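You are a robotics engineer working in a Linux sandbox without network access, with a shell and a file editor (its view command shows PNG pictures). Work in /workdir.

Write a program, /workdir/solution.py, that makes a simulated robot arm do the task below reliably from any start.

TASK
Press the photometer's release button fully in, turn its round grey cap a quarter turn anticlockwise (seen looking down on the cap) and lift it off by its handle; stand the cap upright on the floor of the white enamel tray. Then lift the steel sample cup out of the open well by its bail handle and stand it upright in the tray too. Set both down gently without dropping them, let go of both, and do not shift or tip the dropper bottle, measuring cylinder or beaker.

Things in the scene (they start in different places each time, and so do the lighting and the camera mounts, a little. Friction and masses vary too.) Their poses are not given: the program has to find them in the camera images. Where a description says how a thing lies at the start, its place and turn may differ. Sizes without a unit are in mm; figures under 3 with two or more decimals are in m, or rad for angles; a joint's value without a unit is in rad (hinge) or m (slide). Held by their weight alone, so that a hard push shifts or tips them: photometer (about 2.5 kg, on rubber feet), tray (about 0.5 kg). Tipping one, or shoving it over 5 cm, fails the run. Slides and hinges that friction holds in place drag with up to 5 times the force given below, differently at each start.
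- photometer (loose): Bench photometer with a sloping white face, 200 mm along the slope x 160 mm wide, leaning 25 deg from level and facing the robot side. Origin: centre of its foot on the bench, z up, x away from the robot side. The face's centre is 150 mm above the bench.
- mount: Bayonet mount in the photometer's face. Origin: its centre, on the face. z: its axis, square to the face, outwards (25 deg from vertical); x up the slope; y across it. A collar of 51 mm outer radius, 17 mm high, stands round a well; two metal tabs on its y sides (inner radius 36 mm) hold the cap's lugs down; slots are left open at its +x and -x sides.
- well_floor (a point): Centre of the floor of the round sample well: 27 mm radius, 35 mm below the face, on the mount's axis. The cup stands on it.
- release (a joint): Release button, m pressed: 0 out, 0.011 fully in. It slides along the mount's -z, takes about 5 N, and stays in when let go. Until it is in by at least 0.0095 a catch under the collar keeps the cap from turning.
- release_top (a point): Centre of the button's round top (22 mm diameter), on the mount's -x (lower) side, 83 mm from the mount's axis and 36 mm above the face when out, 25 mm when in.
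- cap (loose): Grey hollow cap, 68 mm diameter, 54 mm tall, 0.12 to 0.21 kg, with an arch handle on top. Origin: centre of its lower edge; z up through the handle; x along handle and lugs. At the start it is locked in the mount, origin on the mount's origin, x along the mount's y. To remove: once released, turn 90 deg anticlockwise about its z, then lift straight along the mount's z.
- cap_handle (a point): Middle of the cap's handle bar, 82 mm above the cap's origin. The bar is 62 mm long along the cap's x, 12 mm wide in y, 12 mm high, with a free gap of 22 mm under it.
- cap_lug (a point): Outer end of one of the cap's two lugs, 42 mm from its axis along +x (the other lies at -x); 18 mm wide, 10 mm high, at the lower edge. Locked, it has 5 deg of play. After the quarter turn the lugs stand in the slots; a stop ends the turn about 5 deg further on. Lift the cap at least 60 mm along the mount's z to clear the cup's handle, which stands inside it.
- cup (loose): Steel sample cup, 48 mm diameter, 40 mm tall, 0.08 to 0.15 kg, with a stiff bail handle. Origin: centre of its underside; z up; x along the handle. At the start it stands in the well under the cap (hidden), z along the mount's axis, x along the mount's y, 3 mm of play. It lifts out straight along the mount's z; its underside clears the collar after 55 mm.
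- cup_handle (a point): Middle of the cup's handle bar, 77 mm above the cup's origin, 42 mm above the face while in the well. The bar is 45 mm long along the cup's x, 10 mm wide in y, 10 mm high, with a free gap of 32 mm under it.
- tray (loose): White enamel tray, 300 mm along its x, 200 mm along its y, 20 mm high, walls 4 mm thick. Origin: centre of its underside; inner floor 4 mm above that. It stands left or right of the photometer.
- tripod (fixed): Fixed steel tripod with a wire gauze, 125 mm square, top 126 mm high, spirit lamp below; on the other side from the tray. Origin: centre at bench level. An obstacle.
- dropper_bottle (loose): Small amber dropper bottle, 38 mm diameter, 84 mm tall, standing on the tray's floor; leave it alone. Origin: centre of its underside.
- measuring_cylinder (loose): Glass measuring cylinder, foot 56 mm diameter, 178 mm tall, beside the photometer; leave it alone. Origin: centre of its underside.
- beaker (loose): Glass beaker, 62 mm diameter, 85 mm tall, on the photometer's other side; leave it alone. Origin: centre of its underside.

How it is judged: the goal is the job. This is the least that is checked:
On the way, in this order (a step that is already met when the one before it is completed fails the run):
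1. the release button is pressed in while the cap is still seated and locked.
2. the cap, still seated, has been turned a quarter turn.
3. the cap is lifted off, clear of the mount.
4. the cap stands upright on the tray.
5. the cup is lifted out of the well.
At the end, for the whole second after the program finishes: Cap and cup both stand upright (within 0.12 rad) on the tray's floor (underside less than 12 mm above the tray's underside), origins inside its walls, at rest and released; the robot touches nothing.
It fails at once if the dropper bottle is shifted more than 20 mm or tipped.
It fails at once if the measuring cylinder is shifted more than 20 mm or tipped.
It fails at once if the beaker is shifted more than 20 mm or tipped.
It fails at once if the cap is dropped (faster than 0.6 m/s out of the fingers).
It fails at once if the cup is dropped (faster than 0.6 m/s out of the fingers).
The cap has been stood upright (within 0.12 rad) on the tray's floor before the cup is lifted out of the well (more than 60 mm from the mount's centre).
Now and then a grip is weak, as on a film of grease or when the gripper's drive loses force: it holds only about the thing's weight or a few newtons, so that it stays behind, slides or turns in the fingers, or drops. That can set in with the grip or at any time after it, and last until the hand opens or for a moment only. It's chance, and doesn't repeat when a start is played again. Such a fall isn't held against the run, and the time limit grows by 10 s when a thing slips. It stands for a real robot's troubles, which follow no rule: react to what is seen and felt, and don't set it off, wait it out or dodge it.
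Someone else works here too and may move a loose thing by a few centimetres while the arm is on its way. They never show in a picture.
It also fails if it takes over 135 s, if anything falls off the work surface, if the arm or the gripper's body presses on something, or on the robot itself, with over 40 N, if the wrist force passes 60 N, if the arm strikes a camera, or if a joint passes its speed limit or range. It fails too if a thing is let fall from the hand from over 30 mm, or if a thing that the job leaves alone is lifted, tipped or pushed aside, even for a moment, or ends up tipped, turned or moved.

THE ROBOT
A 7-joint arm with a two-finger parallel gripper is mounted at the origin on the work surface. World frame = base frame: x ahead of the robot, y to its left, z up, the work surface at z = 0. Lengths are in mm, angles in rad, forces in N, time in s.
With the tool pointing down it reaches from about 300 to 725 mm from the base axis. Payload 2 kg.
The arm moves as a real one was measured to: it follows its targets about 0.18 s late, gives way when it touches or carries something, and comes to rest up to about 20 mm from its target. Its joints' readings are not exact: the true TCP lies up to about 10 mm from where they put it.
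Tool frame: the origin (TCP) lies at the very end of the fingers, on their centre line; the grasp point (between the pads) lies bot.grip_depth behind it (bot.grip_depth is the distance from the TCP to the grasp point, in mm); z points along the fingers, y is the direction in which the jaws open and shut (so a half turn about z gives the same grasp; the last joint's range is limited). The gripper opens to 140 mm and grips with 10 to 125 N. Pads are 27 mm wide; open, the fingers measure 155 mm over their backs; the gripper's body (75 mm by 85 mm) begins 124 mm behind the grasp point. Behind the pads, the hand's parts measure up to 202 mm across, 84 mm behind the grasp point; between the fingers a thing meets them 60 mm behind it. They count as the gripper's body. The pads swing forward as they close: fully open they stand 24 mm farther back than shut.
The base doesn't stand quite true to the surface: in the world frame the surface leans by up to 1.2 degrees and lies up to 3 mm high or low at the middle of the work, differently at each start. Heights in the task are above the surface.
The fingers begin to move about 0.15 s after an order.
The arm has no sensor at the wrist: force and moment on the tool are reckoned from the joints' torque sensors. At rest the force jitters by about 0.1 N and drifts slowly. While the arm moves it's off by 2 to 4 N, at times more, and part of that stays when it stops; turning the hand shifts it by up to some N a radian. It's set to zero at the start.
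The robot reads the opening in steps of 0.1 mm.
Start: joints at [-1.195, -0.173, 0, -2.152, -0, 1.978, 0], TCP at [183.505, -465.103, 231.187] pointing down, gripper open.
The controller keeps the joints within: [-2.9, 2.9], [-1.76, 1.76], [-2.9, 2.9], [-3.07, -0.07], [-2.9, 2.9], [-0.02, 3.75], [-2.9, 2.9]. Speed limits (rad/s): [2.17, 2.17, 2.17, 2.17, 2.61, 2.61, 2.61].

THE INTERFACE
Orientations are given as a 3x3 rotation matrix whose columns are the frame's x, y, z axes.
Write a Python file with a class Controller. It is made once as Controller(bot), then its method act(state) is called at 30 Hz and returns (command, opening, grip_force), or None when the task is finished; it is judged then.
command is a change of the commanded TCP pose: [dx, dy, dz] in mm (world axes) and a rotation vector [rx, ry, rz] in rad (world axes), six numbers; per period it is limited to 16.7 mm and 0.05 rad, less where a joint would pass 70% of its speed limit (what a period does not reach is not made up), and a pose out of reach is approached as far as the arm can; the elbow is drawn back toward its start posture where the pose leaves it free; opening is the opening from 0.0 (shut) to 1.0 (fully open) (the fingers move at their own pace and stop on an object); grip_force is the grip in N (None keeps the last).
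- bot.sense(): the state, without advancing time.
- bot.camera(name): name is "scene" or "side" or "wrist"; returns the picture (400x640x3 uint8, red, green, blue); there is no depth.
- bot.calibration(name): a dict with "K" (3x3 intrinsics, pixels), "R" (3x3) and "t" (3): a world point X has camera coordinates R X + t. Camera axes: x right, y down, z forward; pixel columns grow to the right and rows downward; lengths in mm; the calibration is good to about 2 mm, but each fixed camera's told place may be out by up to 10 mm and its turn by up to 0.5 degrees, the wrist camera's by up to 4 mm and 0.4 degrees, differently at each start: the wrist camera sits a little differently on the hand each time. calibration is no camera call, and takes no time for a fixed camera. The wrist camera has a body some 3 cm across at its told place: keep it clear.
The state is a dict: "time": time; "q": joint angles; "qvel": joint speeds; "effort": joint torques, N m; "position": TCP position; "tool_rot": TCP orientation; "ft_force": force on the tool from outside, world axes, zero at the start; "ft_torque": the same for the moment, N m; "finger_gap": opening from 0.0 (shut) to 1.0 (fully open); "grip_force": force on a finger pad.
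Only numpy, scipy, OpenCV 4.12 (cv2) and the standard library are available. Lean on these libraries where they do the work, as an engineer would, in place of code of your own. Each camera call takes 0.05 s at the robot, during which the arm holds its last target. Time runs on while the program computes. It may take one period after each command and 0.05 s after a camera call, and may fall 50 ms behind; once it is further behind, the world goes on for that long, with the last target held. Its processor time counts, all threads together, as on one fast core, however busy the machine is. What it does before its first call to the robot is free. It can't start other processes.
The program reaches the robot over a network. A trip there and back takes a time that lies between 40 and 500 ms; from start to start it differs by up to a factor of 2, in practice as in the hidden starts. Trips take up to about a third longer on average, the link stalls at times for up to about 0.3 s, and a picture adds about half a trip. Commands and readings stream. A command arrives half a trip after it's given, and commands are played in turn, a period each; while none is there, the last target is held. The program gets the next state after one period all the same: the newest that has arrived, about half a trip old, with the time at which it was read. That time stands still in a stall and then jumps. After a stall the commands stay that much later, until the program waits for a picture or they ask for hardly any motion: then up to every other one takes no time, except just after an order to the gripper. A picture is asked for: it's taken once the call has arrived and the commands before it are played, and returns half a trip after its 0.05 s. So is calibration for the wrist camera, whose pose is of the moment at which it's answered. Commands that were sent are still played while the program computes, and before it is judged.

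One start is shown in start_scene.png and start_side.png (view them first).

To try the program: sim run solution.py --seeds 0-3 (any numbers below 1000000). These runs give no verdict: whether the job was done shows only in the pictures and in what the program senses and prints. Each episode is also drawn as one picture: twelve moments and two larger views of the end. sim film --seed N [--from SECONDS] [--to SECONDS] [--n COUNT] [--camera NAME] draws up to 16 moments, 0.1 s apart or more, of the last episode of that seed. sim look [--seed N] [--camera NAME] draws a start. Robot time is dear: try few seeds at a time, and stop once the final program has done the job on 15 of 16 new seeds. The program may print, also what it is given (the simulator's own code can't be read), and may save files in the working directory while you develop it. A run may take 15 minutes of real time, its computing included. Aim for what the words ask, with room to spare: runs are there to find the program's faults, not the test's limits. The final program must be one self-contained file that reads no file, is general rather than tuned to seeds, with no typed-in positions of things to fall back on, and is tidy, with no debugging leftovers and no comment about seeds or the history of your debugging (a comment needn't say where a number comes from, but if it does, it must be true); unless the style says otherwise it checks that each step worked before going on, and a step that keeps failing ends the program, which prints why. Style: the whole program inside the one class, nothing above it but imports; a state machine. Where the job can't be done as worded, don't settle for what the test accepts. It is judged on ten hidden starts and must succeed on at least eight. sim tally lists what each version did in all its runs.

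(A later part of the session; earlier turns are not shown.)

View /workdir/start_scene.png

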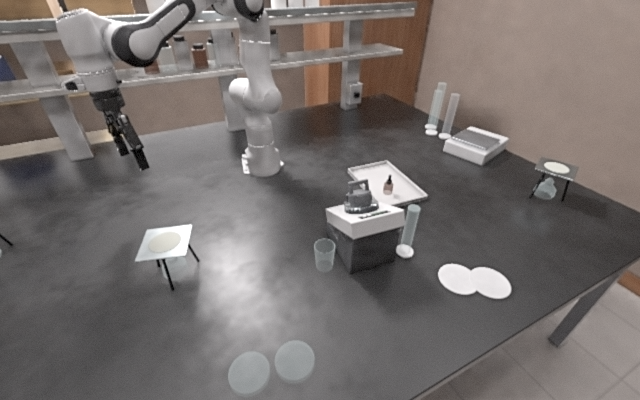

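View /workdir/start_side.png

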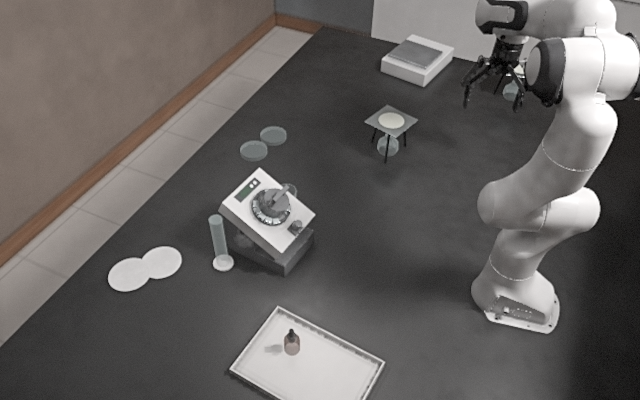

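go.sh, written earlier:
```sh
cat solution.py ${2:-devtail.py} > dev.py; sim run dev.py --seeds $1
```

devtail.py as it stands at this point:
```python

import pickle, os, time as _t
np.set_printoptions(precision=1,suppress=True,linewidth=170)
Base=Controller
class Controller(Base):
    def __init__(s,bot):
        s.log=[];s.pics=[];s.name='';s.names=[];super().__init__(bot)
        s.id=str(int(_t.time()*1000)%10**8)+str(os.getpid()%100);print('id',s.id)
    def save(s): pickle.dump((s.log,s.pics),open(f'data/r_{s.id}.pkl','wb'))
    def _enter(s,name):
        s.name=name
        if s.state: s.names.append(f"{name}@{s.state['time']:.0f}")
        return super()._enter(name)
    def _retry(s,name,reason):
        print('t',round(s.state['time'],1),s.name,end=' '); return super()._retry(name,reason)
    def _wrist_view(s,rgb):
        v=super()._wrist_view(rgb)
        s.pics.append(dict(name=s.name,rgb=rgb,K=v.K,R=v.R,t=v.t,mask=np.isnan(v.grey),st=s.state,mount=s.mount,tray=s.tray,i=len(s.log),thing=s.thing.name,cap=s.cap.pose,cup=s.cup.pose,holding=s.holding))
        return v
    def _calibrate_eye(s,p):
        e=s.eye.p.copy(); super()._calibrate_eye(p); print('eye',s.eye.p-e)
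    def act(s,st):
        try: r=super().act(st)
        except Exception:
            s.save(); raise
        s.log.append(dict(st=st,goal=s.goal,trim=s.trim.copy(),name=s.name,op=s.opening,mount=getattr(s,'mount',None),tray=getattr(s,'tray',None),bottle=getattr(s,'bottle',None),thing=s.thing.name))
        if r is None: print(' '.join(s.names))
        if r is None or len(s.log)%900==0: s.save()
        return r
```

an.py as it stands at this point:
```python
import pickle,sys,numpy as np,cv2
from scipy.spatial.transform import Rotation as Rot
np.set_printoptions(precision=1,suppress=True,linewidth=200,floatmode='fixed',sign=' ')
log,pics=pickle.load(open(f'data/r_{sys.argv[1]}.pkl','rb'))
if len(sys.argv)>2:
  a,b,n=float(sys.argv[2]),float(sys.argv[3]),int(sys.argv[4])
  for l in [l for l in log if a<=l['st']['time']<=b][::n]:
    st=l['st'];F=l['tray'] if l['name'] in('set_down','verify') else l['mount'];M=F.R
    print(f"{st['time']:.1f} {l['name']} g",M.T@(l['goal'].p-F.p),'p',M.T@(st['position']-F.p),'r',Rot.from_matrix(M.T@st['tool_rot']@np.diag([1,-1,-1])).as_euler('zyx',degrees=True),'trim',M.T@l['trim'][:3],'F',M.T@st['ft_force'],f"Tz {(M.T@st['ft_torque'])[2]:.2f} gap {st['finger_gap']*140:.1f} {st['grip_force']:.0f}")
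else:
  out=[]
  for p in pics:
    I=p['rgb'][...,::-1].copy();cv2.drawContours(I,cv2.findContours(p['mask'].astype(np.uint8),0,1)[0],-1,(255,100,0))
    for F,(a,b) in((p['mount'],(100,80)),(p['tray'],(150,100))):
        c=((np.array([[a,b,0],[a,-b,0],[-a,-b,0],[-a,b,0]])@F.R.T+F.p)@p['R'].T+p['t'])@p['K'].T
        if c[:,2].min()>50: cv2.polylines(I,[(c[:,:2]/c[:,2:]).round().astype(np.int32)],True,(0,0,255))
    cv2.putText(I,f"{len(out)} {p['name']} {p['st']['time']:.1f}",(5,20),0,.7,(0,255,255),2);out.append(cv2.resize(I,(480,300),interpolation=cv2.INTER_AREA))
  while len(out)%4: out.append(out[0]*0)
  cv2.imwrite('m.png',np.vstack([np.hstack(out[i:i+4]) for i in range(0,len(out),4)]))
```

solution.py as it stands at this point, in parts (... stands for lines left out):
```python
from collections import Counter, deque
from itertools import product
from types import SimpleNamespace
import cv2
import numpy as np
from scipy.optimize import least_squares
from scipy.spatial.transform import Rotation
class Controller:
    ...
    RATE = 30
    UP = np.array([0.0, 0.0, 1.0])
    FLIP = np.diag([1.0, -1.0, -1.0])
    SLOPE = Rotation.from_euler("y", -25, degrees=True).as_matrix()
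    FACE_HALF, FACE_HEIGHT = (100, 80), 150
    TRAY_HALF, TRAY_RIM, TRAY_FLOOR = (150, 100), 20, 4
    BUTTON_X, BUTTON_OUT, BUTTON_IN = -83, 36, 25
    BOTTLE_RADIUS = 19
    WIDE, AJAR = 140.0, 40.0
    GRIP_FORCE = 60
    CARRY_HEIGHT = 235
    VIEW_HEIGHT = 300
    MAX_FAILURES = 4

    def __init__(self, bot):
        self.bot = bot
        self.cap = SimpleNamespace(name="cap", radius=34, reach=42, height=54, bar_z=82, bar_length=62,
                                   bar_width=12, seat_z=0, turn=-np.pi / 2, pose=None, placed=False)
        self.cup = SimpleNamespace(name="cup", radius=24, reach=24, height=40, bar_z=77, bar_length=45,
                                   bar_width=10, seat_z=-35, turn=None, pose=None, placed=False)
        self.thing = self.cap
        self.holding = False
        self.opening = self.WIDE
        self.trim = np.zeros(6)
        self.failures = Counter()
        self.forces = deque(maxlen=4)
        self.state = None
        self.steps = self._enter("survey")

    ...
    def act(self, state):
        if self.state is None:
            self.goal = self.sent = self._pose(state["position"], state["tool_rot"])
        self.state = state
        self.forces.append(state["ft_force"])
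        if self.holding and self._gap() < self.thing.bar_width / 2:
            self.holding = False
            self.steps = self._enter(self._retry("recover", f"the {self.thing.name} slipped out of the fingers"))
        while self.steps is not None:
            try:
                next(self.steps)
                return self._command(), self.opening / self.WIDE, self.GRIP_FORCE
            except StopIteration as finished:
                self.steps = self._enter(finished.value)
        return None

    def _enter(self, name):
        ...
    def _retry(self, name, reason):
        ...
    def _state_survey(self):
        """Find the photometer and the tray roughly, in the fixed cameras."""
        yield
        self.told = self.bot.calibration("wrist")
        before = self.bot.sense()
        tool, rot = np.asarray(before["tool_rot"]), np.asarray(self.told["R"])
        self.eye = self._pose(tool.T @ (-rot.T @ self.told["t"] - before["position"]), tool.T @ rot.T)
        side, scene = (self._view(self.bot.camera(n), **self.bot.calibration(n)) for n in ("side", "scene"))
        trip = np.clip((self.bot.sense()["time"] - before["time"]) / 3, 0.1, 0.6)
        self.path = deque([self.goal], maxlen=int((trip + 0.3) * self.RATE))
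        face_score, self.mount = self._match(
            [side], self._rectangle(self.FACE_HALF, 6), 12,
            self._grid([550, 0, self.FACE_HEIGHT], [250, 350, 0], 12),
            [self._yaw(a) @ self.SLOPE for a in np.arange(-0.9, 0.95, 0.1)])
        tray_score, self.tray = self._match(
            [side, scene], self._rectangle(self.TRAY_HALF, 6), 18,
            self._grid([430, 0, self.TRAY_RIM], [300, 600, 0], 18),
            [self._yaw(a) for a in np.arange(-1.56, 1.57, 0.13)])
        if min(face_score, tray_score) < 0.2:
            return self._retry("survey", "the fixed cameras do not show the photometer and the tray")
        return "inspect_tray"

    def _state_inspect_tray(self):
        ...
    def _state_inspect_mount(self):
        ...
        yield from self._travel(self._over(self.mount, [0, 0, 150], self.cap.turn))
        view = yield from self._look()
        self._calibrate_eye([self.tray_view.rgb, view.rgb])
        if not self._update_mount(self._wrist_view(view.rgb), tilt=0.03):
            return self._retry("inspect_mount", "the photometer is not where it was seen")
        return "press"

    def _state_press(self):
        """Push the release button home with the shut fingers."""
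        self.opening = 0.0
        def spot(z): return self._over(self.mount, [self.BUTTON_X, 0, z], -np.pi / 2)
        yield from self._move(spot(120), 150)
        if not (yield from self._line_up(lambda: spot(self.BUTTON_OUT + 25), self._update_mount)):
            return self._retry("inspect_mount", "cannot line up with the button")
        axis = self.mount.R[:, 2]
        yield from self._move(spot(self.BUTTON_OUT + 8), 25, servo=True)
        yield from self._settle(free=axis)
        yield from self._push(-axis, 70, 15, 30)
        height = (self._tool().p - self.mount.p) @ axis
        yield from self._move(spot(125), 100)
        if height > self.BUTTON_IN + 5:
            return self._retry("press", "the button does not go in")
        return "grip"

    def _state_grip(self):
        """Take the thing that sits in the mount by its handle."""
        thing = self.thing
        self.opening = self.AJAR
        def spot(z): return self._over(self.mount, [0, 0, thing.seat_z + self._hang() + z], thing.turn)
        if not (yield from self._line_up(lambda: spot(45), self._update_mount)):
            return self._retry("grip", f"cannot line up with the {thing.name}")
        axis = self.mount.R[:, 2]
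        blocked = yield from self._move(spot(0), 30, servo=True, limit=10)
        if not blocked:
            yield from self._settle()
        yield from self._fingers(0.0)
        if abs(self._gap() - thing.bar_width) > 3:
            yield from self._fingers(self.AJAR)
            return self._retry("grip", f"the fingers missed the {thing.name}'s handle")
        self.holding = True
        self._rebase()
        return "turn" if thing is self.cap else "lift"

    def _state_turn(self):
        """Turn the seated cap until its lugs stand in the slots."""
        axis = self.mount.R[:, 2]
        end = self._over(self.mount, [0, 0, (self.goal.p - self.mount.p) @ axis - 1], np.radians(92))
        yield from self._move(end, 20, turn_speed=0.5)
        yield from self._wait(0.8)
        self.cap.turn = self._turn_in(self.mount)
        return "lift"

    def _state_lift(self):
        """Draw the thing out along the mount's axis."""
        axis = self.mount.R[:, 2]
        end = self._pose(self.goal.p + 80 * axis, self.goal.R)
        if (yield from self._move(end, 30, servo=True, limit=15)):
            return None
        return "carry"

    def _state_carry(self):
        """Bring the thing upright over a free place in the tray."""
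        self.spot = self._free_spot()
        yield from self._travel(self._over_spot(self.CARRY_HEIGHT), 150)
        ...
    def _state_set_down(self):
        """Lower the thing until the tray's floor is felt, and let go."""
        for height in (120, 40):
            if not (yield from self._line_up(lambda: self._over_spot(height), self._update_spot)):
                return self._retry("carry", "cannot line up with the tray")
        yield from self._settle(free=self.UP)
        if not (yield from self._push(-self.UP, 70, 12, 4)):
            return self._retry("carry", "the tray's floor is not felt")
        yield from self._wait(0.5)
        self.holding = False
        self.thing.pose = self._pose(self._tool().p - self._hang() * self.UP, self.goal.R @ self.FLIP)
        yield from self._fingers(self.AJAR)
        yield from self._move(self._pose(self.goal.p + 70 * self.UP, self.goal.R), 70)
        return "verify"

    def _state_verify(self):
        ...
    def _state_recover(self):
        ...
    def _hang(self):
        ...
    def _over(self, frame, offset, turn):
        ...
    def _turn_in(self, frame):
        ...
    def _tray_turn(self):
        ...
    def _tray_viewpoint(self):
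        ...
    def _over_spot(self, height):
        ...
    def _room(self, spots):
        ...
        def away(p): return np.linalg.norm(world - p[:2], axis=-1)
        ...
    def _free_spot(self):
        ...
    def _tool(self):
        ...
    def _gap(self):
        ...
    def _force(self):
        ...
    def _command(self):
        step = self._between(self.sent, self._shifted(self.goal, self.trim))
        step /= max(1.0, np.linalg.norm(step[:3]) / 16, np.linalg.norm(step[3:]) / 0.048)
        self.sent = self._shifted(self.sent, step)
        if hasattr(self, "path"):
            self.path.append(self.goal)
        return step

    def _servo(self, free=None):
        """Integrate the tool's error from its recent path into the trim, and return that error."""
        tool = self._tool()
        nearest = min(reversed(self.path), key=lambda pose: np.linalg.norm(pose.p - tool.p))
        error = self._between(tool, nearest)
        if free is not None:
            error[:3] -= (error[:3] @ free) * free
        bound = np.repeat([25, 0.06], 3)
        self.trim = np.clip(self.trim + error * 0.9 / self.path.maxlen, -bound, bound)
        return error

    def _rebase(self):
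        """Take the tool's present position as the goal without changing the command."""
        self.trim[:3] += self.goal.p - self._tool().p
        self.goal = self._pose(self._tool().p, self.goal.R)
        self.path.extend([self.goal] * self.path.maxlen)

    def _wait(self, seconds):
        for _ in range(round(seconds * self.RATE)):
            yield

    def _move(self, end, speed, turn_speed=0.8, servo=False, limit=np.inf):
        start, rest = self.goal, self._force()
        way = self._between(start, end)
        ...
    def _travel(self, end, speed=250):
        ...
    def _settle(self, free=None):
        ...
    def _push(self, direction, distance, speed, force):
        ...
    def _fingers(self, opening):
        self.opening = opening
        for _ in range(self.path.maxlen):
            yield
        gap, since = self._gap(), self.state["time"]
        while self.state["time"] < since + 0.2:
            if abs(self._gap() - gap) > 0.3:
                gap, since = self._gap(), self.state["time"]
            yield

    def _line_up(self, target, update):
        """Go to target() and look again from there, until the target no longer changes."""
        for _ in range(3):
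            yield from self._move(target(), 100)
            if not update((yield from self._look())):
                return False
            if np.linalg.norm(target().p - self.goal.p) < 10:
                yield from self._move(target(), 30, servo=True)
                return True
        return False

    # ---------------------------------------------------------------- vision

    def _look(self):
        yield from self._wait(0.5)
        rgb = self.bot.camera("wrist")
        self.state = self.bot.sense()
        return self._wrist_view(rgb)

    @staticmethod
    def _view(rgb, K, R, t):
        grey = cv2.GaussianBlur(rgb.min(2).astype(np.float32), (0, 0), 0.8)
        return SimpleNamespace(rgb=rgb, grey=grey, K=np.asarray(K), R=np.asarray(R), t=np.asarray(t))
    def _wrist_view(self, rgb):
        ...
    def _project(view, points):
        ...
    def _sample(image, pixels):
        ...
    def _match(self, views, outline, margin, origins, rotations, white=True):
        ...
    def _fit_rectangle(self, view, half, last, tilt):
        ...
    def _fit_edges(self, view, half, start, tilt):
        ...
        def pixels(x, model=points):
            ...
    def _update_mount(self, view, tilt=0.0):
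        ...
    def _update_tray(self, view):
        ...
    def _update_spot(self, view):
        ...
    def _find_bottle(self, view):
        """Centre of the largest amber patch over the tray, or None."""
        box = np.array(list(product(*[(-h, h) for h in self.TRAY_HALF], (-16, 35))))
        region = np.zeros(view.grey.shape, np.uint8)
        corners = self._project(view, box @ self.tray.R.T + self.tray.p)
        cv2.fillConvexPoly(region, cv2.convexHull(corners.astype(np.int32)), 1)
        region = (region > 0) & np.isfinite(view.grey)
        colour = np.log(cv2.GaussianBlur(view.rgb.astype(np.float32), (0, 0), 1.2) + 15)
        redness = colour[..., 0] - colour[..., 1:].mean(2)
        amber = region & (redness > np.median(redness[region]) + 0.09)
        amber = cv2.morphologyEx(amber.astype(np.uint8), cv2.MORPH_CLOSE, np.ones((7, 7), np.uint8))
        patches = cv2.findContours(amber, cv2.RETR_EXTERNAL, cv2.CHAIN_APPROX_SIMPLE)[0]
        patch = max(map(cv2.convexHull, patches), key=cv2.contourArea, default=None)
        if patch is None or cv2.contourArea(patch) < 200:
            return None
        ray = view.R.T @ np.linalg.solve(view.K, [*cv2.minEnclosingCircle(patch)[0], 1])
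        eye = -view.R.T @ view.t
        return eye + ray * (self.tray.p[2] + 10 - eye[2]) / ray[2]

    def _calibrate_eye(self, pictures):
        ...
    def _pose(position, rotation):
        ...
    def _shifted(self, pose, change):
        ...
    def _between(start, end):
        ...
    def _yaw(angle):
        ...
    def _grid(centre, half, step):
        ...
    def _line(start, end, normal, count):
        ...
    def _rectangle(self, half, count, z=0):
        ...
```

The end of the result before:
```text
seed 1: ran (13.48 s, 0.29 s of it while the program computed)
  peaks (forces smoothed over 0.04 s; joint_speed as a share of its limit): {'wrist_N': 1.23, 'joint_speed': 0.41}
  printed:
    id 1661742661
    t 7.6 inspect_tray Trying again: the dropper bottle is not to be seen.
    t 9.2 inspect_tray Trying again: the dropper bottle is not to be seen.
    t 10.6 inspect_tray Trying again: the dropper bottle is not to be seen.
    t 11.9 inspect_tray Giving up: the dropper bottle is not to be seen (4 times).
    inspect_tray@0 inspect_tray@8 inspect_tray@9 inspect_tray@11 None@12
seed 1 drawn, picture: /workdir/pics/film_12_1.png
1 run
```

```bash
cd /workdir; python3 an.py 1661742661
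```

View /workdir/m.png

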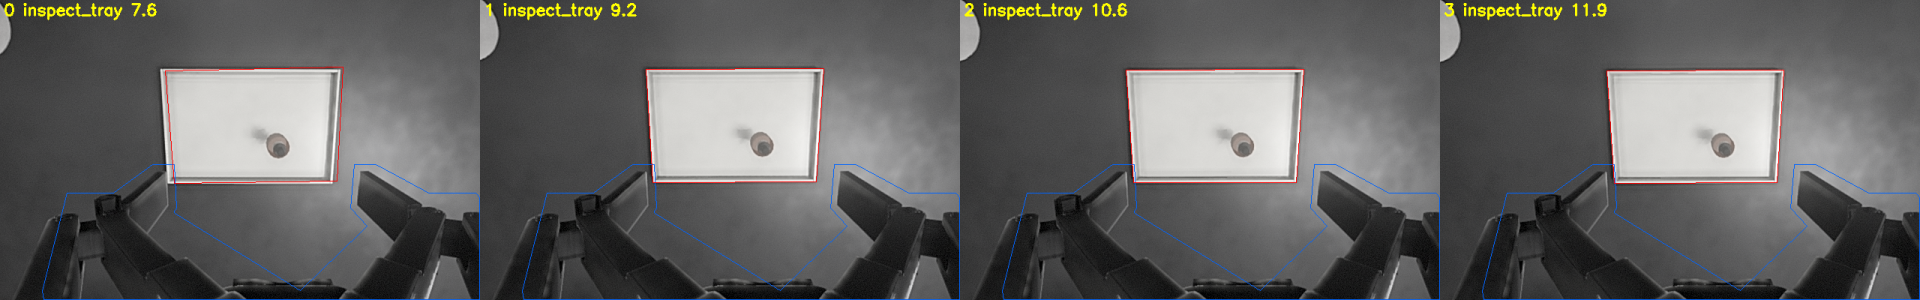

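```bash
cd /workdir; python3 - <<'E'
s=open('solution.py').read()
s=s.replace("""        amber = region & (redness > np.median(redness[region]) + 0.09)
""","""        redness = (redness - np.median(redness[region])) * region
        amber = redness > max(0.025, 0.55 * cv2.GaussianBlur(redness, (0, 0), 4).max())
""")
open('solution.py','w').write(s)
import pickle,numpy as np,cv2
log,pics=pickle.load(open('data/r_1661742661.pkl','rb'))
c=np.log(cv2.GaussianBlur(pics[1]['rgb'].astype(np.float32),(0,0),1.2)+15);r=c[...,0]-c[...,1:].mean(2)
np.set_printoptions(linewidth=200);print((r[165:220:3,330:400:3]*100).round().astype(int))
E
sh go.sh 1
```

```text
[[ 1  1  1  1  1  1  1  1  1  1  1  1  1  1  1  1  1  1  1  1  1  1  1  1]
 [ 1  1  1  1  1  1  1  1  1  1  1  1  1  1  1  1  1  1  1  1  1  1  1  1]
 [ 1  1  1  1  1  1  1  1  1  1  1  1  1  1  1  1  1  1  1  1  1  1  1  1]
 [ 1  1  1  1  1  1  1  1  1  1  1  1  1  1  2  2  1  1  1  1  1  1  1  1]
 [ 1  1  1  1  1  1  1  1  1  1  1  1  2  4  5  5  4  2  1  1  1  1  1  1]
 [ 1  1  1  1  1  1  1  1  1  1  2  3  6  7  8  8  8  7  3  1  1  1  1  1]
 [ 1  1  1  1  1  1  1  1  1  1  2  6  8  9 10 10 10 10  8  4  1  1  1  1]
 [ 1  1  1  1  1  1  1  1  1  1  3  7  9 10  9  8  7  8 10  9  3  1  1  1]
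 [ 1  1  1  1  1  1  1  1  1  1  3  8 10  9  6  4  3  5  8 12  6  2  1  1]
 [ 1  1  1  1  1  1  1  1  1  1  3  9 10  7  4  2  2  2  6 11  8  2  1  1]
 [ 1  1  1  1  1  1  1  1  1  1  3  8 10  6  3  2  1  1  3  8  8  2  1  1]
 [ 1  1  1  1  1  1  1  1  1  1  2  7 10  7  3  2  2  1  3  7  6  2  1  1]
 [ 1  1  1  1  1  1  1  1  1  1  1  4 11 10  6  2  2  2  4  7  3  1  1  1]
 [ 1  1  1  1  1  1  1  1  1  1  1  2  6 11 10  6  4  4  5  4  2  1  1  1]
 [ 1  1  1  1  1  1  1  1  1  1  1  1  2  4  7  8  6  5  3  2  1  1  1  1]
 [ 1  1  1  1  1  1  1  1  1  1  1  1  1  1  2  3  2  2  1  1  1  1  1  1]
 [ 1  1  1  1  1  1  1  1  1  1  1  1  1  1  1  1  1  1  1  1  1  1  1  1]
 [ 1  1  1  1  1  1  1  1  1  1  1  1  1  1  1  1  1  1  1  1  1  1  1  1]
 [ 1  1  1  1  1  1  1  1  1  1  1  1  1  1  1  1  1  1  1  1  1  1  1  1]]
seed 1: stopped at 47.14 s: the force at the wrist passed 60 N (47.14 s, 0.43 s of it while the program computed)
  peaks (forces smoothed over 0.04 s; joint_speed as a share of its limit): {'wrist_N': 60.37, 'joint_speed': 0.7}
  printed:
    id 1695850157
    eye [-0.4 -0.9  0. ]
seed 1 drawn, picture: /workdir/pics/film_13_1.png
1 run
```

```bash
cd /workdir; python3 an.py 1695850157 14 50 6
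```

View /workdir/pics/film_13_1.png

```text
14.0 press g [-83.0   0.0  65.4] p [-35.0   9.8 133.6] r [-92.6   0.7   0.5] trim [ 0.0  0.0  0.0] F [ 0.7  0.9  1.6] Tz -0.05 gap 42.7 0
14.2 press g [-83.0   0.0  61.0] p [-72.2  -0.8 114.1] r [-91.2   1.7   0.1] trim [ 0.0  0.0  0.0] F [-0.7  0.7  0.1] Tz -0.01 gap 0.0 0
14.4 press g [-83.0   0.0  61.0] p [-83.7  -2.0 110.5] r [-90.8   1.7  -0.0] trim [ 0.0  0.0  0.0] F [-1.8  0.8  2.1] Tz -0.14 gap 0.0 0
14.6 press g [-83.0   0.0  61.0] p [-84.8  -1.6 103.9] r [-90.6   1.1  -0.3] trim [ 0.0  0.0  0.0] F [-1.6  1.0  2.3] Tz -0.18 gap 0.0 0
15.6 press g [-83.0   0.0  60.1] p [-92.3  -3.2  58.0] r [-90.4   1.6  -0.6] trim [ 2.0  0.1  0.7] F [-1.6  0.1  1.7] Tz -0.16 gap 0.0 0
15.8 press g [-83.0  -0.0  53.8] p [-92.2  -3.2  58.0] r [-90.4   1.6  -0.7] trim [ 3.9  0.3  1.4] F [-1.6  0.2  1.7] Tz -0.16 gap 0.0 0
16.1 press g [-83.0  -0.0  46.5] p [-92.2  -3.3  58.0] r [-90.4   1.6  -0.7] trim [ 5.9  0.4  2.1] F [-1.7  0.2  1.7] Tz -0.18 gap 0.0 0
16.2 press g [-83.0  -0.0  44.0] p [-91.0  -1.7  58.1] r [-90.3   1.4  -0.5] trim [ 7.8  0.8  2.4] F [-2.0 -0.2  1.7] Tz -0.18 gap 0.0 0
16.4 press g [-83.0  -0.0  44.0] p [-88.0   0.1  58.4] r [-90.2   0.9  -0.3] trim [ 9.1  0.9  2.4] F [-2.2 -0.7  1.6] Tz -0.18 gap 0.0 0
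16.6 press g [-83.0  -0.0  44.0] p [-85.4   0.6  55.4] r [-90.1   0.4  -0.2] trim [ 9.9  0.8  2.4] F [-2.0  0.8  2.5] Tz -0.20 gap 0.0 0
16.8 press g [-83.0  -0.0  44.0] p [-84.8   0.9  49.9] r [-90.1   0.2  -0.0] trim [ 10.3   0.7   2.4] F [-2.0 -0.0  2.2] Tz -0.17 gap 0.0 0
17.0 press g [-83.0  -0.0  43.5] p [-84.4   1.3  46.6] r [-90.0   0.0   0.1] trim [ 10.7   0.3   2.4] F [-2.2  0.3  2.4] Tz -0.18 gap 0.0 0
17.1 press g [-83.0  -0.0  40.5] p [-83.5   1.4  46.6] r [-90.0  -0.2   0.2] trim [ 10.9   0.0   2.4] F [-2.0  0.7  2.3] Tz -0.21 gap 0.0 0
17.4 press g [-83.0  -0.0  37.5] p [-82.7   1.3  46.8] r [-89.9  -0.4   0.2] trim [10.9 -0.3  2.4] F [-2.1  0.8  1.9] Tz -0.18 gap 0.0 0
17.6 press g [-83.0  -0.0  34.5] p [-82.5   1.2  46.9] r [-89.9  -0.4   0.2] trim [10.8 -0.5  2.4] F [-2.2  0.9  1.9] Tz -0.21 gap 0.0 0
17.8 press g [-83.0  -0.0  31.5] p [-82.2   1.1  46.1] r [-89.9  -0.5   0.2] trim [10.6 -0.8  2.4] F [-1.6  1.5  2.2] Tz -0.18 gap 0.0 0
18.0 press g [-83.0  -0.0  28.5] p [-82.4   1.0  44.7] r [-89.9  -0.5   0.2] trim [10.5 -1.0  2.4] F [-2.0  1.4  2.1] Tz -0.20 gap 0.0 0
18.1 press g [-83.0  -0.0  25.5] p [-82.6   0.9  42.8] r [-89.9  -0.4   0.2] trim [10.4 -1.2  2.4] F [-2.0  1.4  2.2] Tz -0.20 gap 0.0 0
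18.4 press g [-83.0  -0.0  22.5] p [-82.8   0.4  38.0] r [-89.9  -0.3   0.1] trim [10.3 -1.3  2.4] F [-1.5  0.3  3.0] Tz -0.13 gap 0.0 0
18.6 press g [-83.0  -0.0  19.5] p [-83.0  -0.0  34.4] r [-89.9  -0.2   0.1] trim [10.3 -1.4  2.4] F [-1.5  0.3  2.4] Tz -0.14 gap 0.0 0
18.8 press g [-83.0  -0.0  16.5] p [-83.1  -0.3  32.4] r [-89.9  -0.1   0.1] trim [10.3 -1.3  2.4] F [-1.5 -0.2  1.9] Tz -0.11 gap 0.0 0
19.0 press g [-83.0  -0.0  13.5] p [-82.9  -0.4  32.1] r [-89.9  -0.1   0.1] trim [10.3 -1.3  2.4] F [-4.0  0.0  7.8] Tz -0.08 gap 0.0 3
19.2 press g [-83.0  -0.0  10.5] p [-82.9  -0.3  32.1] r [-90.0  -0.1   0.1] trim [10.3 -1.2  2.4] F [-4.0 -0.1  8.4] Tz -0.07 gap 0.0 3
19.4 press g [-83.0  -0.0   7.5] p [-83.0  -0.3  32.0] r [-90.0  -0.1   0.1] trim [10.3 -1.1  2.4] F [-4.2 -0.6 10.1] Tz -0.05 gap 0.0 4
19.6 press g [-83.0  -0.0   4.5] p [-83.1  -0.2  31.9] r [-90.0  -0.1   0.1] trim [10.3 -1.1  2.4] F [-4.1 -1.1 10.9] Tz -0.06 gap 0.0 5
19.8 press g [-83.0  -0.0   1.5] p [-83.1  -0.2  30.1] r [-90.1  -0.1   0.2] trim [10.4 -1.0  2.4] F [-4.4 -0.5 11.2] Tz -0.09 gap 0.0 5
20.0 press g [-83.0  -0.0  -1.5] p [-83.1  -0.1  27.6] r [-90.1  -0.1   0.2] trim [10.4 -1.0  2.4] F [-4.2 -0.2 10.9] Tz -0.09 gap 0.0 5
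20.2 press g [-83.0  -0.0  -4.5] p [-83.1  -0.0  24.5] r [-90.1  -0.1   0.2] trim [10.4 -1.0  2.4] F [-4.3  0.4 11.3] Tz -0.11 gap 0.0 5
20.4 press g [-83.0  -0.0  -7.5] p [-83.0   0.1  22.1] r [-90.1  -0.1   0.2] trim [10.4 -1.0  2.4] F [-7.6  1.2 17.5] Tz -0.12 gap 0.0 8
20.6 press g [-83.0  -0.0 -10.5] p [-82.9   0.1  22.1] r [-90.0  -0.1   0.2] trim [10.4 -1.0  2.4] F [-7.8  0.4 17.4] Tz -0.10 gap 0.0 8
20.8 press g [-83.0  -0.0 -13.5] p [-83.0   0.1  22.0] r [-90.0  -0.1   0.2] trim [10.4 -1.1  2.4] F [-8.1 -0.1 19.0] Tz -0.09 gap 0.0 9
21.0 press g [-83.0  -0.0 -16.5] p [-83.0   0.2  21.9] r [-90.0  -0.1   0.2] trim [10.4 -1.1  2.4] F [-8.2 -0.5 20.4] Tz -0.09 gap 0.0 10
21.2 press g [-83.0  -0.0 -19.5] p [-83.0   0.2  21.8] r [-90.0  -0.1   0.3] trim [10.4 -1.1  2.4] F [-8.8 -0.7 22.7] Tz -0.08 gap 0.0 11
21.4 press g [-83.0  -0.0 -22.5] p [-83.0   0.2  21.7] r [-90.0  -0.1   0.3] trim [10.4 -1.2  2.4] F [-9.8 -0.6 25.3] Tz -0.08 gap 0.0 12
21.6 press g [-83.0  -0.0 -25.5] p [-83.1   0.2  21.6] r [-90.0  -0.1   0.3] trim [10.4 -1.2  2.4] F [-10.5  -0.4  28.0] Tz -0.07 gap 0.0 13
21.8 press g [-83.0  -0.0 -21.4] p [-83.0   0.2  21.6] r [-90.0  -0.1   0.3] trim [10.4 -1.3  2.4] F [-10.9  -0.3  29.5] Tz -0.06 gap 0.0 14
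22.0 press g [-83.0  -0.0  -4.8] p [-83.1   0.2  21.5] r [-90.0  -0.1   0.3] trim [10.4 -1.3  2.4] F [-11.7   0.1  32.0] Tz -0.08 gap 0.0 15
22.2 press g [-83.0  -0.0  21.2] p [-83.1   0.2  21.3] r [-90.0  -0.1   0.3] trim [10.4 -1.3  2.4] F [-12.4   0.6  34.9] Tz -0.06 gap 0.0 17
22.4 press g [-83.0  -0.0  52.1] p [-83.1   0.2  21.3] r [-90.0  -0.1   0.3] trim [10.4 -1.3  2.4] F [-13.1   0.7  36.7] Tz -0.07 gap 0.0 18
22.6 press g [-83.0  -0.0  82.6] p [-83.0   0.1  21.4] r [-90.0  -0.2   0.3] trim [10.4 -1.3  2.4] F [-12.8   1.1  34.9] Tz -0.06 gap 0.0 17
22.8 press g [-83.0  -0.0 107.3] p [-82.6  -0.1  21.9] r [-90.0  -0.2   0.3] trim [10.4 -1.3  2.4] F [-11.8   1.2  22.4] Tz -0.02 gap 0.0 11
23.0 press g [-83.0  -0.0 122.1] p [-81.4  -0.2  23.3] r [-89.2  -0.2   0.0] trim [10.4 -1.3  2.4] F [-2.5  1.0  0.9] Tz -0.18 gap -0.0 0
23.2 grip g [-81.7  -0.0 124.7] p [-73.2  -1.8  35.4] r [-88.9  -0.8  -0.3] trim [10.4 -1.3  2.4] F [-0.1  0.2 -1.5] Tz -0.03 gap -0.0 0
23.4 grip g [-63.7  -0.0 121.1] p [-69.3  -2.3  60.2] r [-88.8  -0.9  -0.2] trim [10.4 -1.3  2.4] F [-1.1  0.3 -0.5] Tz -0.11 gap -0.0 0
23.6 grip g [-33.7   0.0 115.0] p [-66.5  -2.0  93.1] r [-88.8  -1.2  -0.1] trim [10.4 -1.3  2.4] F [-0.7  1.1  0.3] Tz -0.10 gap -0.0 0
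23.8 grip g [ -7.9   0.0 109.8] p [-65.7  -1.1 118.4] r [-88.8  -1.5  -0.0] trim [10.4 -1.3  2.4] F [-0.3 -0.8  0.6] Tz -0.01 gap -0.0 0
24.0 grip g [ -0.0   0.0 108.2] p [-65.4  -1.0 123.0] r [-88.8  -1.6  -0.1] trim [10.4 -1.3  2.4] F [-1.3  0.5 -1.1] Tz -0.10 gap 18.2 0
24.2 grip g [ -0.0   0.0 108.2] p [-59.8  -0.8 124.0] r [-88.8  -1.8  -0.2] trim [10.4 -1.3  2.4] F [-2.8  0.8  0.6] Tz -0.17 gap 40.0 0
24.4 grip g [ -0.0   0.0 108.2] p [-35.7  -0.2 123.5] r [-88.8  -2.1  -0.4] trim [10.4 -1.3  2.4] F [-2.6  0.9  1.3] Tz -0.22 gap 40.0 0
25.5 grip g [ -0.0   0.0 108.1] p [  8.8  -1.2 107.7] r [-88.8  -1.6  -0.3] trim [ 9.1 -0.9  2.5] F [-1.1  0.6  1.3] Tz -0.11 gap 40.0 0
25.7 grip g [ -0.0   0.0 105.4] p [  8.8  -1.2 107.7] r [-88.8  -1.6  -0.3] trim [ 7.2 -0.7  2.6] F [-1.0  0.6  1.3] Tz -0.11 gap 40.0 0
25.9 grip g [-0.0  0.0 99.2] p [  8.8  -1.2 107.7] r [-88.8  -1.6  -0.3] trim [ 5.3 -0.4  2.6] F [-1.1  0.6  1.4] Tz -0.10 gap 40.0 0
26.1 grip g [-0.0  0.0 90.5] p [  8.7  -1.2 107.7] r [-88.8  -1.6  -0.3] trim [ 3.4 -0.2  2.6] F [-1.1  0.5  1.5] Tz -0.11 gap 40.0 0
26.2 grip g [-0.0  0.0 80.9] p [  8.1  -0.8 107.7] r [-88.9  -1.4  -0.3] trim [ 1.6  0.1  2.6] F [-0.8  0.8  1.0] Tz -0.10 gap 40.0 0
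26.4 grip g [-0.0  0.0 72.2] p [  7.0  -0.5 107.4] r [-89.0  -1.2  -0.2] trim [-0.0  0.2  2.5] F [-0.5  0.6  1.0] Tz -0.06 gap 40.0 0
26.6 grip g [-0.0  0.0 66.0] p [  4.3  -0.1 103.4] r [-89.3  -0.8  -0.1] trim [-1.3  0.2  1.9] F [-0.5  0.3  1.7] Tz -0.06 gap 40.0 0
26.8 grip g [-0.0  0.0 63.3] p [  0.4   0.4  97.0] r [-89.6  -0.1   0.0] trim [-1.6  0.2  1.2] F [-0.4 -0.5  2.3] Tz -0.03 gap 40.0 0
27.0 grip g [-0.0  0.0 63.2] p [-4.8  0.9 88.0] r [-89.8   0.8   0.3] trim [-0.9  0.0  0.3] F [-1.2  0.6  0.7] Tz -0.11 gap 40.0 0
27.2 grip g [-0.0  0.0 63.2] p [-9.0  1.2 79.2] r [-90.1   1.6   0.4] trim [ 0.7 -0.2 -0.9] F [-1.0 -0.5  1.0] Tz -0.06 gap 40.0 0
27.5 grip g [-0.0  0.0 63.2] p [-12.2   1.1  68.8] r [-90.4   2.3   0.6] trim [ 3.1 -0.5 -1.8] F [-1.6  0.0  0.8] Tz -0.13 gap 40.0 0
27.7 grip g [-0.0  0.0 63.2] p [-12.3   1.1  64.7] r [-90.5   2.4   0.6] trim [ 5.8 -0.7 -2.2] F [-1.2  0.4  1.4] Tz -0.10 gap 40.0 0
27.9 grip g [-0.0  0.0 63.2] p [-11.3   0.8  63.9] r [-90.5   2.3   0.5] trim [ 8.3 -0.9 -2.4] F [-1.2  0.8  1.2] Tz -0.12 gap 40.0 0
28.1 grip g [-0.0  0.0 63.2] p [-9.5  0.5 63.3] r [-90.5   2.0   0.4] trim [10.5 -1.0 -2.5] F [-1.1  0.5  1.1] Tz -0.11 gap 40.0 0
28.3 grip g [-0.0  0.0 63.2] p [-7.3  0.0 62.5] r [-90.5   1.6   0.3] trim [12.3 -1.1 -2.4] F [-1.1  0.4  0.5] Tz -0.08 gap 40.0 0
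28.5 grip g [-0.0  0.0 63.2] p [-4.5 -0.4 61.8] r [-90.4   1.2   0.2] trim [13.5 -1.0 -2.2] F [-1.4 -0.5  0.8] Tz -0.10 gap 40.0 0
28.7 grip g [-0.0  0.0 63.2] p [-0.9 -0.9 61.6] r [-90.4   0.6  -0.0] trim [14.1 -0.9 -1.8] F [-2.0  0.1  0.1] Tz -0.18 gap 40.0 0
28.9 grip g [-0.0  0.0 63.2] p [ 1.6 -1.2 61.5] r [-90.3   0.2  -0.1] trim [14.1 -0.8 -1.8] F [-2.0  0.4 -0.1] Tz -0.17 gap 40.0 0
29.1 grip g [-0.0  0.0 63.2] p [ 4.0 -1.5 61.5] r [-90.3  -0.2  -0.2] trim [14.1 -0.8 -1.8] F [-1.2  0.9 -0.1] Tz -0.14 gap 40.0 0
29.3 grip g [-0.0  0.0 63.2] p [ 6.1 -1.6 61.7] r [-90.2  -0.5  -0.3] trim [14.1 -0.8 -1.8] F [-1.7  1.2 -0.2] Tz -0.18 gap 40.0 0
29.4 grip g [-0.0  0.0 63.2] p [ 6.8 -1.7 61.9] r [-90.2  -0.6  -0.4] trim [14.1 -0.8 -1.8] F [-1.8  1.0 -0.1] Tz -0.17 gap 40.0 0
29.6 grip g [-0.0  0.0 63.2] p [ 5.6 -1.7 61.6] r [-90.2  -0.5  -0.4] trim [14.1 -0.8 -1.8] F [-9.7  0.9 13.0] Tz -0.05 gap 9.4 62
29.9 turn g [ 4.8 -1.7 61.7] p [ 4.8 -1.7 61.7] r [-90.3  -0.4  -0.3] trim [ 9.3  0.9 -0.2] F [-6.3  0.7  7.1] Tz -0.08 gap 9.4 62
30.0 turn g [ 4.8 -1.7 61.7] p [ 4.8 -1.7 61.6] r [-90.3  -0.4  -0.3] trim [ 9.3  0.9 -0.2] F [-6.4  0.7  7.0] Tz -0.08 gap 9.4 62
30.3 turn g [ 4.7 -1.7 61.6] p [ 4.8 -1.7 61.7] r [-90.3  -0.4  -0.3] trim [ 9.3  0.9 -0.2] F [-6.5  0.8  7.1] Tz -0.09 gap 9.4 62
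30.5 turn g [ 4.7 -1.7 61.6] p [ 4.8 -1.7 61.6] r [-90.3  -0.4  -0.3] trim [ 9.3  0.9 -0.2] F [-6.4  0.8  6.9] Tz -0.08 gap 9.4 62
30.7 turn g [ 4.6 -1.6 61.6] p [ 4.8 -1.7 61.7] r [-90.5  -0.4  -0.3] trim [ 9.3  0.9 -0.2] F [-6.6  1.4  7.2] Tz -0.01 gap 9.4 62
30.9 turn g [ 4.4 -1.6 61.6] p [ 4.8 -1.7 61.6] r [-91.8  -0.4  -0.3] trim [ 9.3  0.9 -0.2] F [-6.9  1.4  7.7] Tz 0.04 gap 9.4 62
31.1 turn g [ 4.3 -1.5 61.6] p [ 4.8 -1.7 61.7] r [-93.7  -0.4  -0.3] trim [ 9.3  0.9 -0.2] F [-8.1  1.9  9.1] Tz 0.24 gap 9.4 62
31.3 turn g [ 4.1 -1.5 61.5] p [ 3.5 -1.3 61.7] r [-96.5  -0.4  -0.3] trim [ 9.3  0.9 -0.2] F [-8.2  0.6  9.1] Tz 0.76 gap 9.4 63
31.5 turn g [ 4.0 -1.4 61.5] p [ 3.5 -0.6 61.5] r [-99.1  -0.3  -0.3] trim [ 9.3  0.9 -0.2] F [-3.5 -0.4  1.5] Tz 1.40 gap 9.4 69
31.7 turn g [ 3.8 -1.3 61.4] p [  4.5   1.4  61.2] r [-102.8   -0.4   -0.3] trim [ 9.3  0.9 -0.2] F [-3.4  2.1  0.4] Tz 1.35 gap 9.4 70
31.8 turn g [ 3.6 -1.3 61.4] p [  6.7   1.8  60.4] r [-106.3   -0.7   -0.5] trim [ 9.3  0.9 -0.2] F [-2.8  1.3  0.3] Tz 1.45 gap 9.4 73
31.9 turn g [ 3.3 -1.2 61.4] p [  8.5   0.6  60.2] r [-109.3   -1.0   -0.7] trim [ 9.3  0.9 -0.2] F [-2.0  1.4 -1.1] Tz 1.43 gap 9.4 74
32.1 turn g [ 3.1 -1.1 61.3] p [11.3 -1.5 60.6] r [-115.2   -1.5   -1.1] trim [ 9.3  0.9 -0.2] F [-2.0 -0.9 -0.9] Tz 1.60 gap 9.4 78
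32.4 turn g [ 2.9 -1.0 61.3] p [13.5 -5.7 62.3] r [-122.8   -1.7   -1.4] trim [ 9.3  0.9 -0.2] F [-1.5 -1.2  0.9] Tz 1.46 gap 9.4 76
32.5 turn g [ 2.6 -0.9 61.2] p [15.1 -7.8 63.6] r [-130.1   -1.9   -1.6] trim [ 9.3  0.9 -0.2] F [-2.9 -1.8  2.2] Tz 1.30 gap 9.4 76
32.9 turn g [ 2.4 -0.8 61.2] p [ 17.7 -11.0  65.7] r [-143.6   -2.2   -1.8] trim [ 9.3  0.9 -0.2] F [-3.4 -0.3  4.1] Tz 1.21 gap 9.4 76
33.1 turn g [ 2.1 -0.8 61.1] p [ 18.6 -12.0  66.5] r [-152.5   -2.3   -1.9] trim [ 9.3  0.9 -0.2] F [-4.1 -0.5  7.5] Tz 1.06 gap 9.4 77
33.3 turn g [ 1.9 -0.7 61.1] p [ 19.2 -12.1  67.1] r [-162.0   -2.3   -1.9] trim [ 9.3  0.9 -0.2] F [-5.7  1.4  8.5] Tz 0.98 gap 9.4 79
33.5 turn g [ 1.7 -0.6 61.0] p [ 19.7 -11.1  67.3] r [-172.1   -2.4   -1.8] trim [ 9.3  0.9 -0.2] F [-5.7  3.3  8.0] Tz 0.94 gap 9.6 84
33.7 turn g [ 1.4 -0.5 61.0] p [20.4 -8.4 67.3] r [-179.0   -2.4   -1.8] trim [ 9.3  0.9 -0.2] F [-5.5  1.5  2.8] Tz 0.99 gap 9.6 87
33.9 turn g [ 1.2 -0.4 60.9] p [20.6 -7.0 66.8] r [178.6  -2.4  -1.5] trim [ 9.3  0.9 -0.2] F [-5.6  2.7  4.2] Tz 1.11 gap 9.6 90
34.0 turn g [ 1.0 -0.4 60.9] p [20.6 -6.4 66.3] r [177.5  -2.5  -1.3] trim [ 9.3  0.9 -0.2] F [-5.2  1.9  2.2] Tz 1.06 gap 9.6 91
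34.2 turn g [ 0.8 -0.3 60.8] p [21.0 -4.9 65.6] r [175.4  -2.7  -0.7] trim [ 9.3  0.9 -0.2] F [-5.7  1.6 -1.8] Tz 0.99 gap 9.6 92
34.4 turn g [ 0.6 -0.2 60.8] p [21.4 -4.4 65.5] r [171.9  -3.2   0.0] trim [ 9.3  0.9 -0.2] F [-7.6  1.3 -6.2] Tz 1.11 gap 9.6 95
34.7 turn g [ 0.5 -0.2 60.8] p [21.2 -6.9 67.0] r [161.9  -4.2   0.4] trim [ 9.3  0.9 -0.2] F [-4.3  2.2 -7.1] Tz 1.26 gap 9.6 99
34.9 turn g [ 0.3 -0.1 60.7] p [20.7 -5.3 68.0] r [154.3  -4.4  -0.0] trim [ 9.3  0.9 -0.2] F [-2.5  3.1 -7.0] Tz 1.34 gap 9.6 102
35.0 turn g [ 0.2 -0.1 60.7] p [20.5 -4.7 69.6] r [149.9  -4.3  -0.1] trim [ 9.3  0.9 -0.2] F [-2.5  2.7 -5.0] Tz 1.42 gap 9.6 104
35.3 turn g [ 0.1 -0.0 60.7] p [20.7 -3.4 70.3] r [140.3  -4.2   0.8] trim [ 9.3  0.9 -0.2] F [-2.8  2.8 -5.3] Tz 1.52 gap 9.6 107
35.5 turn g [ 0.1 -0.0 60.7] p [21.1 -8.5 75.0] r [135.3  -4.7   1.5] trim [ 9.3  0.9 -0.2] F [-3.1  4.1 -2.6] Tz 1.41 gap 9.6 107
```

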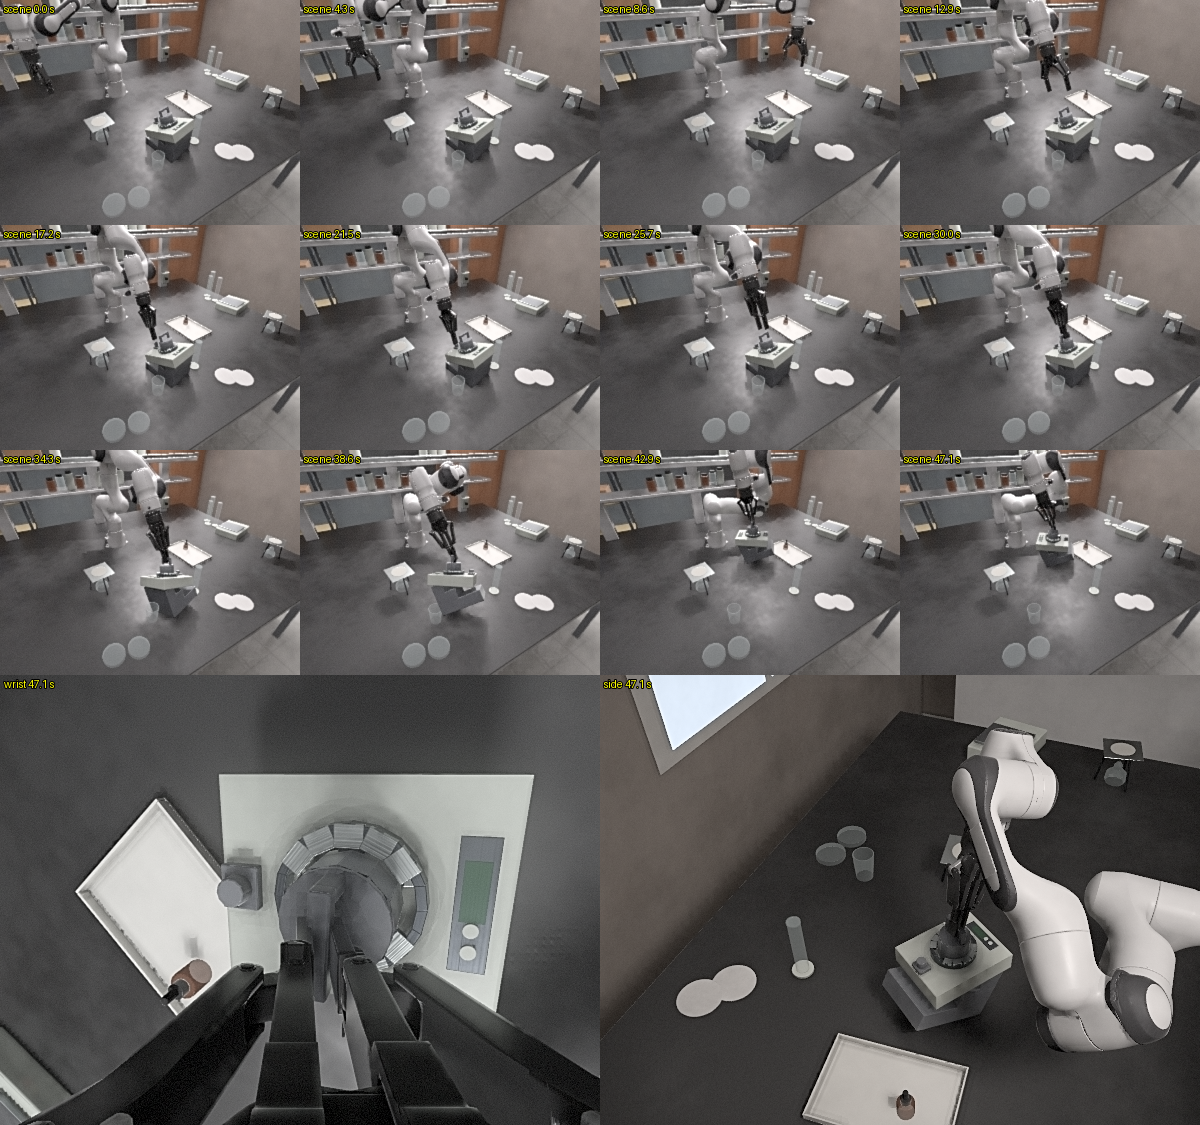

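```bash
cd /workdir; cat > ed.py <<'E'
import re
def sub(s,a,b):
    assert s.count(a)==1,(s.count(a),a); return s.replace(a,b)
def meth(s,name,new):
    m=re.search(r'    def %s\(.*?(?=\n    def |\n    @|\n    # ---|\Z)'%name,s,re.S); assert m,name
    return s[:m.start()]+new.strip('\n')+'\n'+s[m.end():]
E
python3 - <<'E'
from ed import *
s=open('solution.py').read()
s=sub(s,"""        self.path = deque([self.goal], maxlen=int((trip + 0.3) * self.RATE))
""","""        self.lag = 1.2 * trip + 0.5
        self.history = deque(self.history, maxlen=int(self.lag * self.RATE))
""")
s=sub(s,"""        self.state = None
""","""        self.history = deque()
        self.state = None
""")
s=sub(s,"""        if hasattr(self, "path"):
            self.path.append(self.goal)
""","""        self.history.append((self.goal, self.trim))
""")
s=sub(s,"GRIP_FORCE = 60","GRIP_FORCE = 45")
s=sub(s,"self._gap() < self.thing.bar_width / 2","self._gap() < 3")
s=sub(s,"abs(self._gap() - thing.bar_width) > 3","not -5 < self._gap() - thing.bar_width < 2")
s=meth(s,'_servo','''
    def _servo(self, free=None):
        """Trim the command by the tool's error from its recent path, less the trim still on its way."""
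        tool = self._tool()
        nearest = min((goal for goal, _ in reversed(self.history)), key=lambda g: np.linalg.norm(g.p - tool.p))
        error = self._between(tool, nearest) - (self.trim - self.history[0][1])
        if free is not None:
            error[:3] -= (error[:3] @ free) * free
        bound = np.repeat([25, 0.06], 3)
        self.trim = np.clip(self.trim + 0.1 * error, -bound, bound)
''')
s=meth(s,'_rebase','''
    def _rebase(self):
        """Take the resting tool's position as the goal without changing the command."""
        command = self._shifted(self.goal, self.trim)
        self.goal = self._tool()
        self.trim = self._between(self.goal, command)
        self.history.extend([(self.goal, self.trim)] * self.history.maxlen)
''')
s=sub(s,"""        for _ in range(self.path.maxlen):
            yield
""","""        yield from self._wait(self.lag)
""")
s=meth(s,'_line_up','''
    def _line_up(self, target, update):
        """Come down to target() and look again from there, until the target stays put."""
        for _ in range(3):
            aim = target()
            above = self._pose(aim.p - 25 * aim.R[:, 2], aim.R)
            if np.linalg.norm(np.cross(aim.p - self.goal.p, aim.R[:, 2])) > 5:
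                yield from self._move(above, 120)
            yield from self._move(aim, 100)
            if not update((yield from self._look())):
                return False
            if np.linalg.norm(target().p - aim.p) < 12:
                self._rebase()
                yield from self._move(target(), 50)
                return True
            yield from self._move(above, 100)
        return False
''')
s=meth(s,'_push','''
    def _push(self, direction, distance, speed, arrived):
        """Advance until arrived(resisting force) holds, then take the load off. False if it never does."""
        rest = self._force()
        for _ in range(int(distance / speed * self.RATE)):
            self.goal = self._pose(self.goal.p + direction * speed / self.RATE, self.goal.R)
            self._servo(free=direction)
            yield
            if arrived((rest - self._force()) @ direction):
                ahead = (self.goal.p - self._tool().p) @ direction
                self.goal = self._pose(self.goal.p - ahead * direction, self.goal.R)
                return True
        return False

    def _withdraw(self, distance, speed, limit=np.inf):
        """Back out along the tool's axis; the joints' friction, and so the trim, changes sign."""
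        self.trim = -0.8 * self.trim
        self.history.extend([(self.goal, self.trim)] * self.history.maxlen)
        end = self._pose(self.goal.p - distance * self.goal.R[:, 2], self.goal.R)
        return (yield from self._move(end, speed, servo=True, limit=limit))
''')
s=meth(s,'_state_press','''
    def _state_press(self):
        """Push the release button home with the shut fingers."""
        def spot(z):
            return self._over(self.mount, [self.BUTTON_X, 0, z], -np.pi / 2)

        def bottomed(force):
            felt.append(((self._tool().p - self.mount.p) @ axis, force))
            heights, forces = np.transpose(felt)
            travel = heights[np.argmax(forces > 3.5)] - heights[-1]
            at_stop = forces[heights < heights[-1] + 0.5]
            return force > 30 or (force > 12 and travel > 9 and len(at_stop) > 8 and force > at_stop[0] + 4)

        self.opening = 0.0
        yield from self._move(spot(120), 150)
        if not (yield from self._line_up(lambda: spot(self.BUTTON_OUT + 25), self._update_mount)):
            return self._retry("inspect_mount", "cannot line up with the button")
        axis, felt = self.mount.R[:, 2], []
        pressed = yield from self._push(-axis, 95, 16, bottomed)
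        misjudged = felt[-1][0] - self.BUTTON_IN
        yield from self._withdraw(105, 100)
        if not pressed or abs(misjudged) > 6:
            return self._retry("inspect_mount", "the button does not go in")
        # The button's end stop tells how far along the hand the camera really sits.
        self.eye.p -= self.eye.p * misjudged / self.eye.p[2]
        self.mount.p += misjudged * axis
        return "grip"
''')
s=meth(s,'_state_turn','''
    def _state_turn(self):
        """Turn the seated cap until its lugs stand in the slots."""
        axis = self.mount.R[:, 2]
        seat = self.mount.R.T @ (self.goal.p - self.mount.p)
        rest = self.state["ft_torque"] @ axis
        yield from self._move(self._over(self.mount, seat, self.cap.turn + 0.25), 20, turn_speed=0.3)
        yield from self._wait(self.lag)
        if rest - self.state["ft_torque"] @ axis > 0.9:
            return None
        yield from self._move(self._over(self.mount, [0, 0, seat[2]], np.radians(2)), 20, turn_speed=0.5)
        yield from self._wait(self.lag)
        self.cap.turn = self._turn_in(self.mount)
        return "lift"
''')
s=meth(s,'_state_lift','''
    def _state_lift(self):
        """Draw the thing out along the mount's axis."""
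        if (yield from self._withdraw(80, 25, limit=12)):
            return None
        return "carry"
''')
s=sub(s,"""        yield from self._settle(free=self.UP)
        if not (yield from self._push(-self.UP, 70, 12, 4)):""","""        if not (yield from self._push(-self.UP, 80, 12, lambda force: force > 4)):""")
s=sub(s,"yield from self._move(self._pose(self.goal.p + 70 * self.UP, self.goal.R), 70)","yield from self._withdraw(70, 60)")
open('solution.py','w').write(s)
d=open('devtail.py').read()
d=sub(d,"    def save(s): pickle.dump((s.log,s.pics),open(f'data/r_{s.id}.pkl','wb'))","""    def save(s):
        with open(f'data/r_{s.id}.pkl','ab') as f: pickle.dump((s.log,s.pics),f)
        s.log=[];s.pics=[]""").replace("%900==0","%20==0")
open('devtail.py','w').write(d)
a=open('an.py').read()
a=sub(a,"log,pics=pickle.load(open(f'data/r_{sys.argv[1]}.pkl','rb'))","from ld import load\nlog,pics=load(sys.argv[1])")
open('an.py','w').write(a)
open('ld.py','w').write('''import pickle
def load(i):
    f=open(f'data/r_{i}.pkl','rb');L=[];P=[]
    while True:
        try: l,p=pickle.load(f)
        except EOFError: return L,P
        L+=l;P+=p
''')
E
rm data/r_*; sh go.sh 1
```

```text
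seed 1: ran (91.22 s, 0.62 s of it while the program computed)
  peaks (forces smoothed over 0.04 s; joint_speed as a share of its limit): {'wrist_N': 25.37, 'joint_speed': 0.48}
  printed:
    id 1740650266
    eye [-0.4 -0.9  0. ]
    inspect_tray@0 inspect_mount@8 press@13 grip@21 turn@28 lift@34 carry@37 set_down@40 verify@52 grip@59 lift@67 carry@70 set_down@73 verify@86 None@90
seed 1 drawn, picture: /workdir/pics/film_14_1.png
1 run
```

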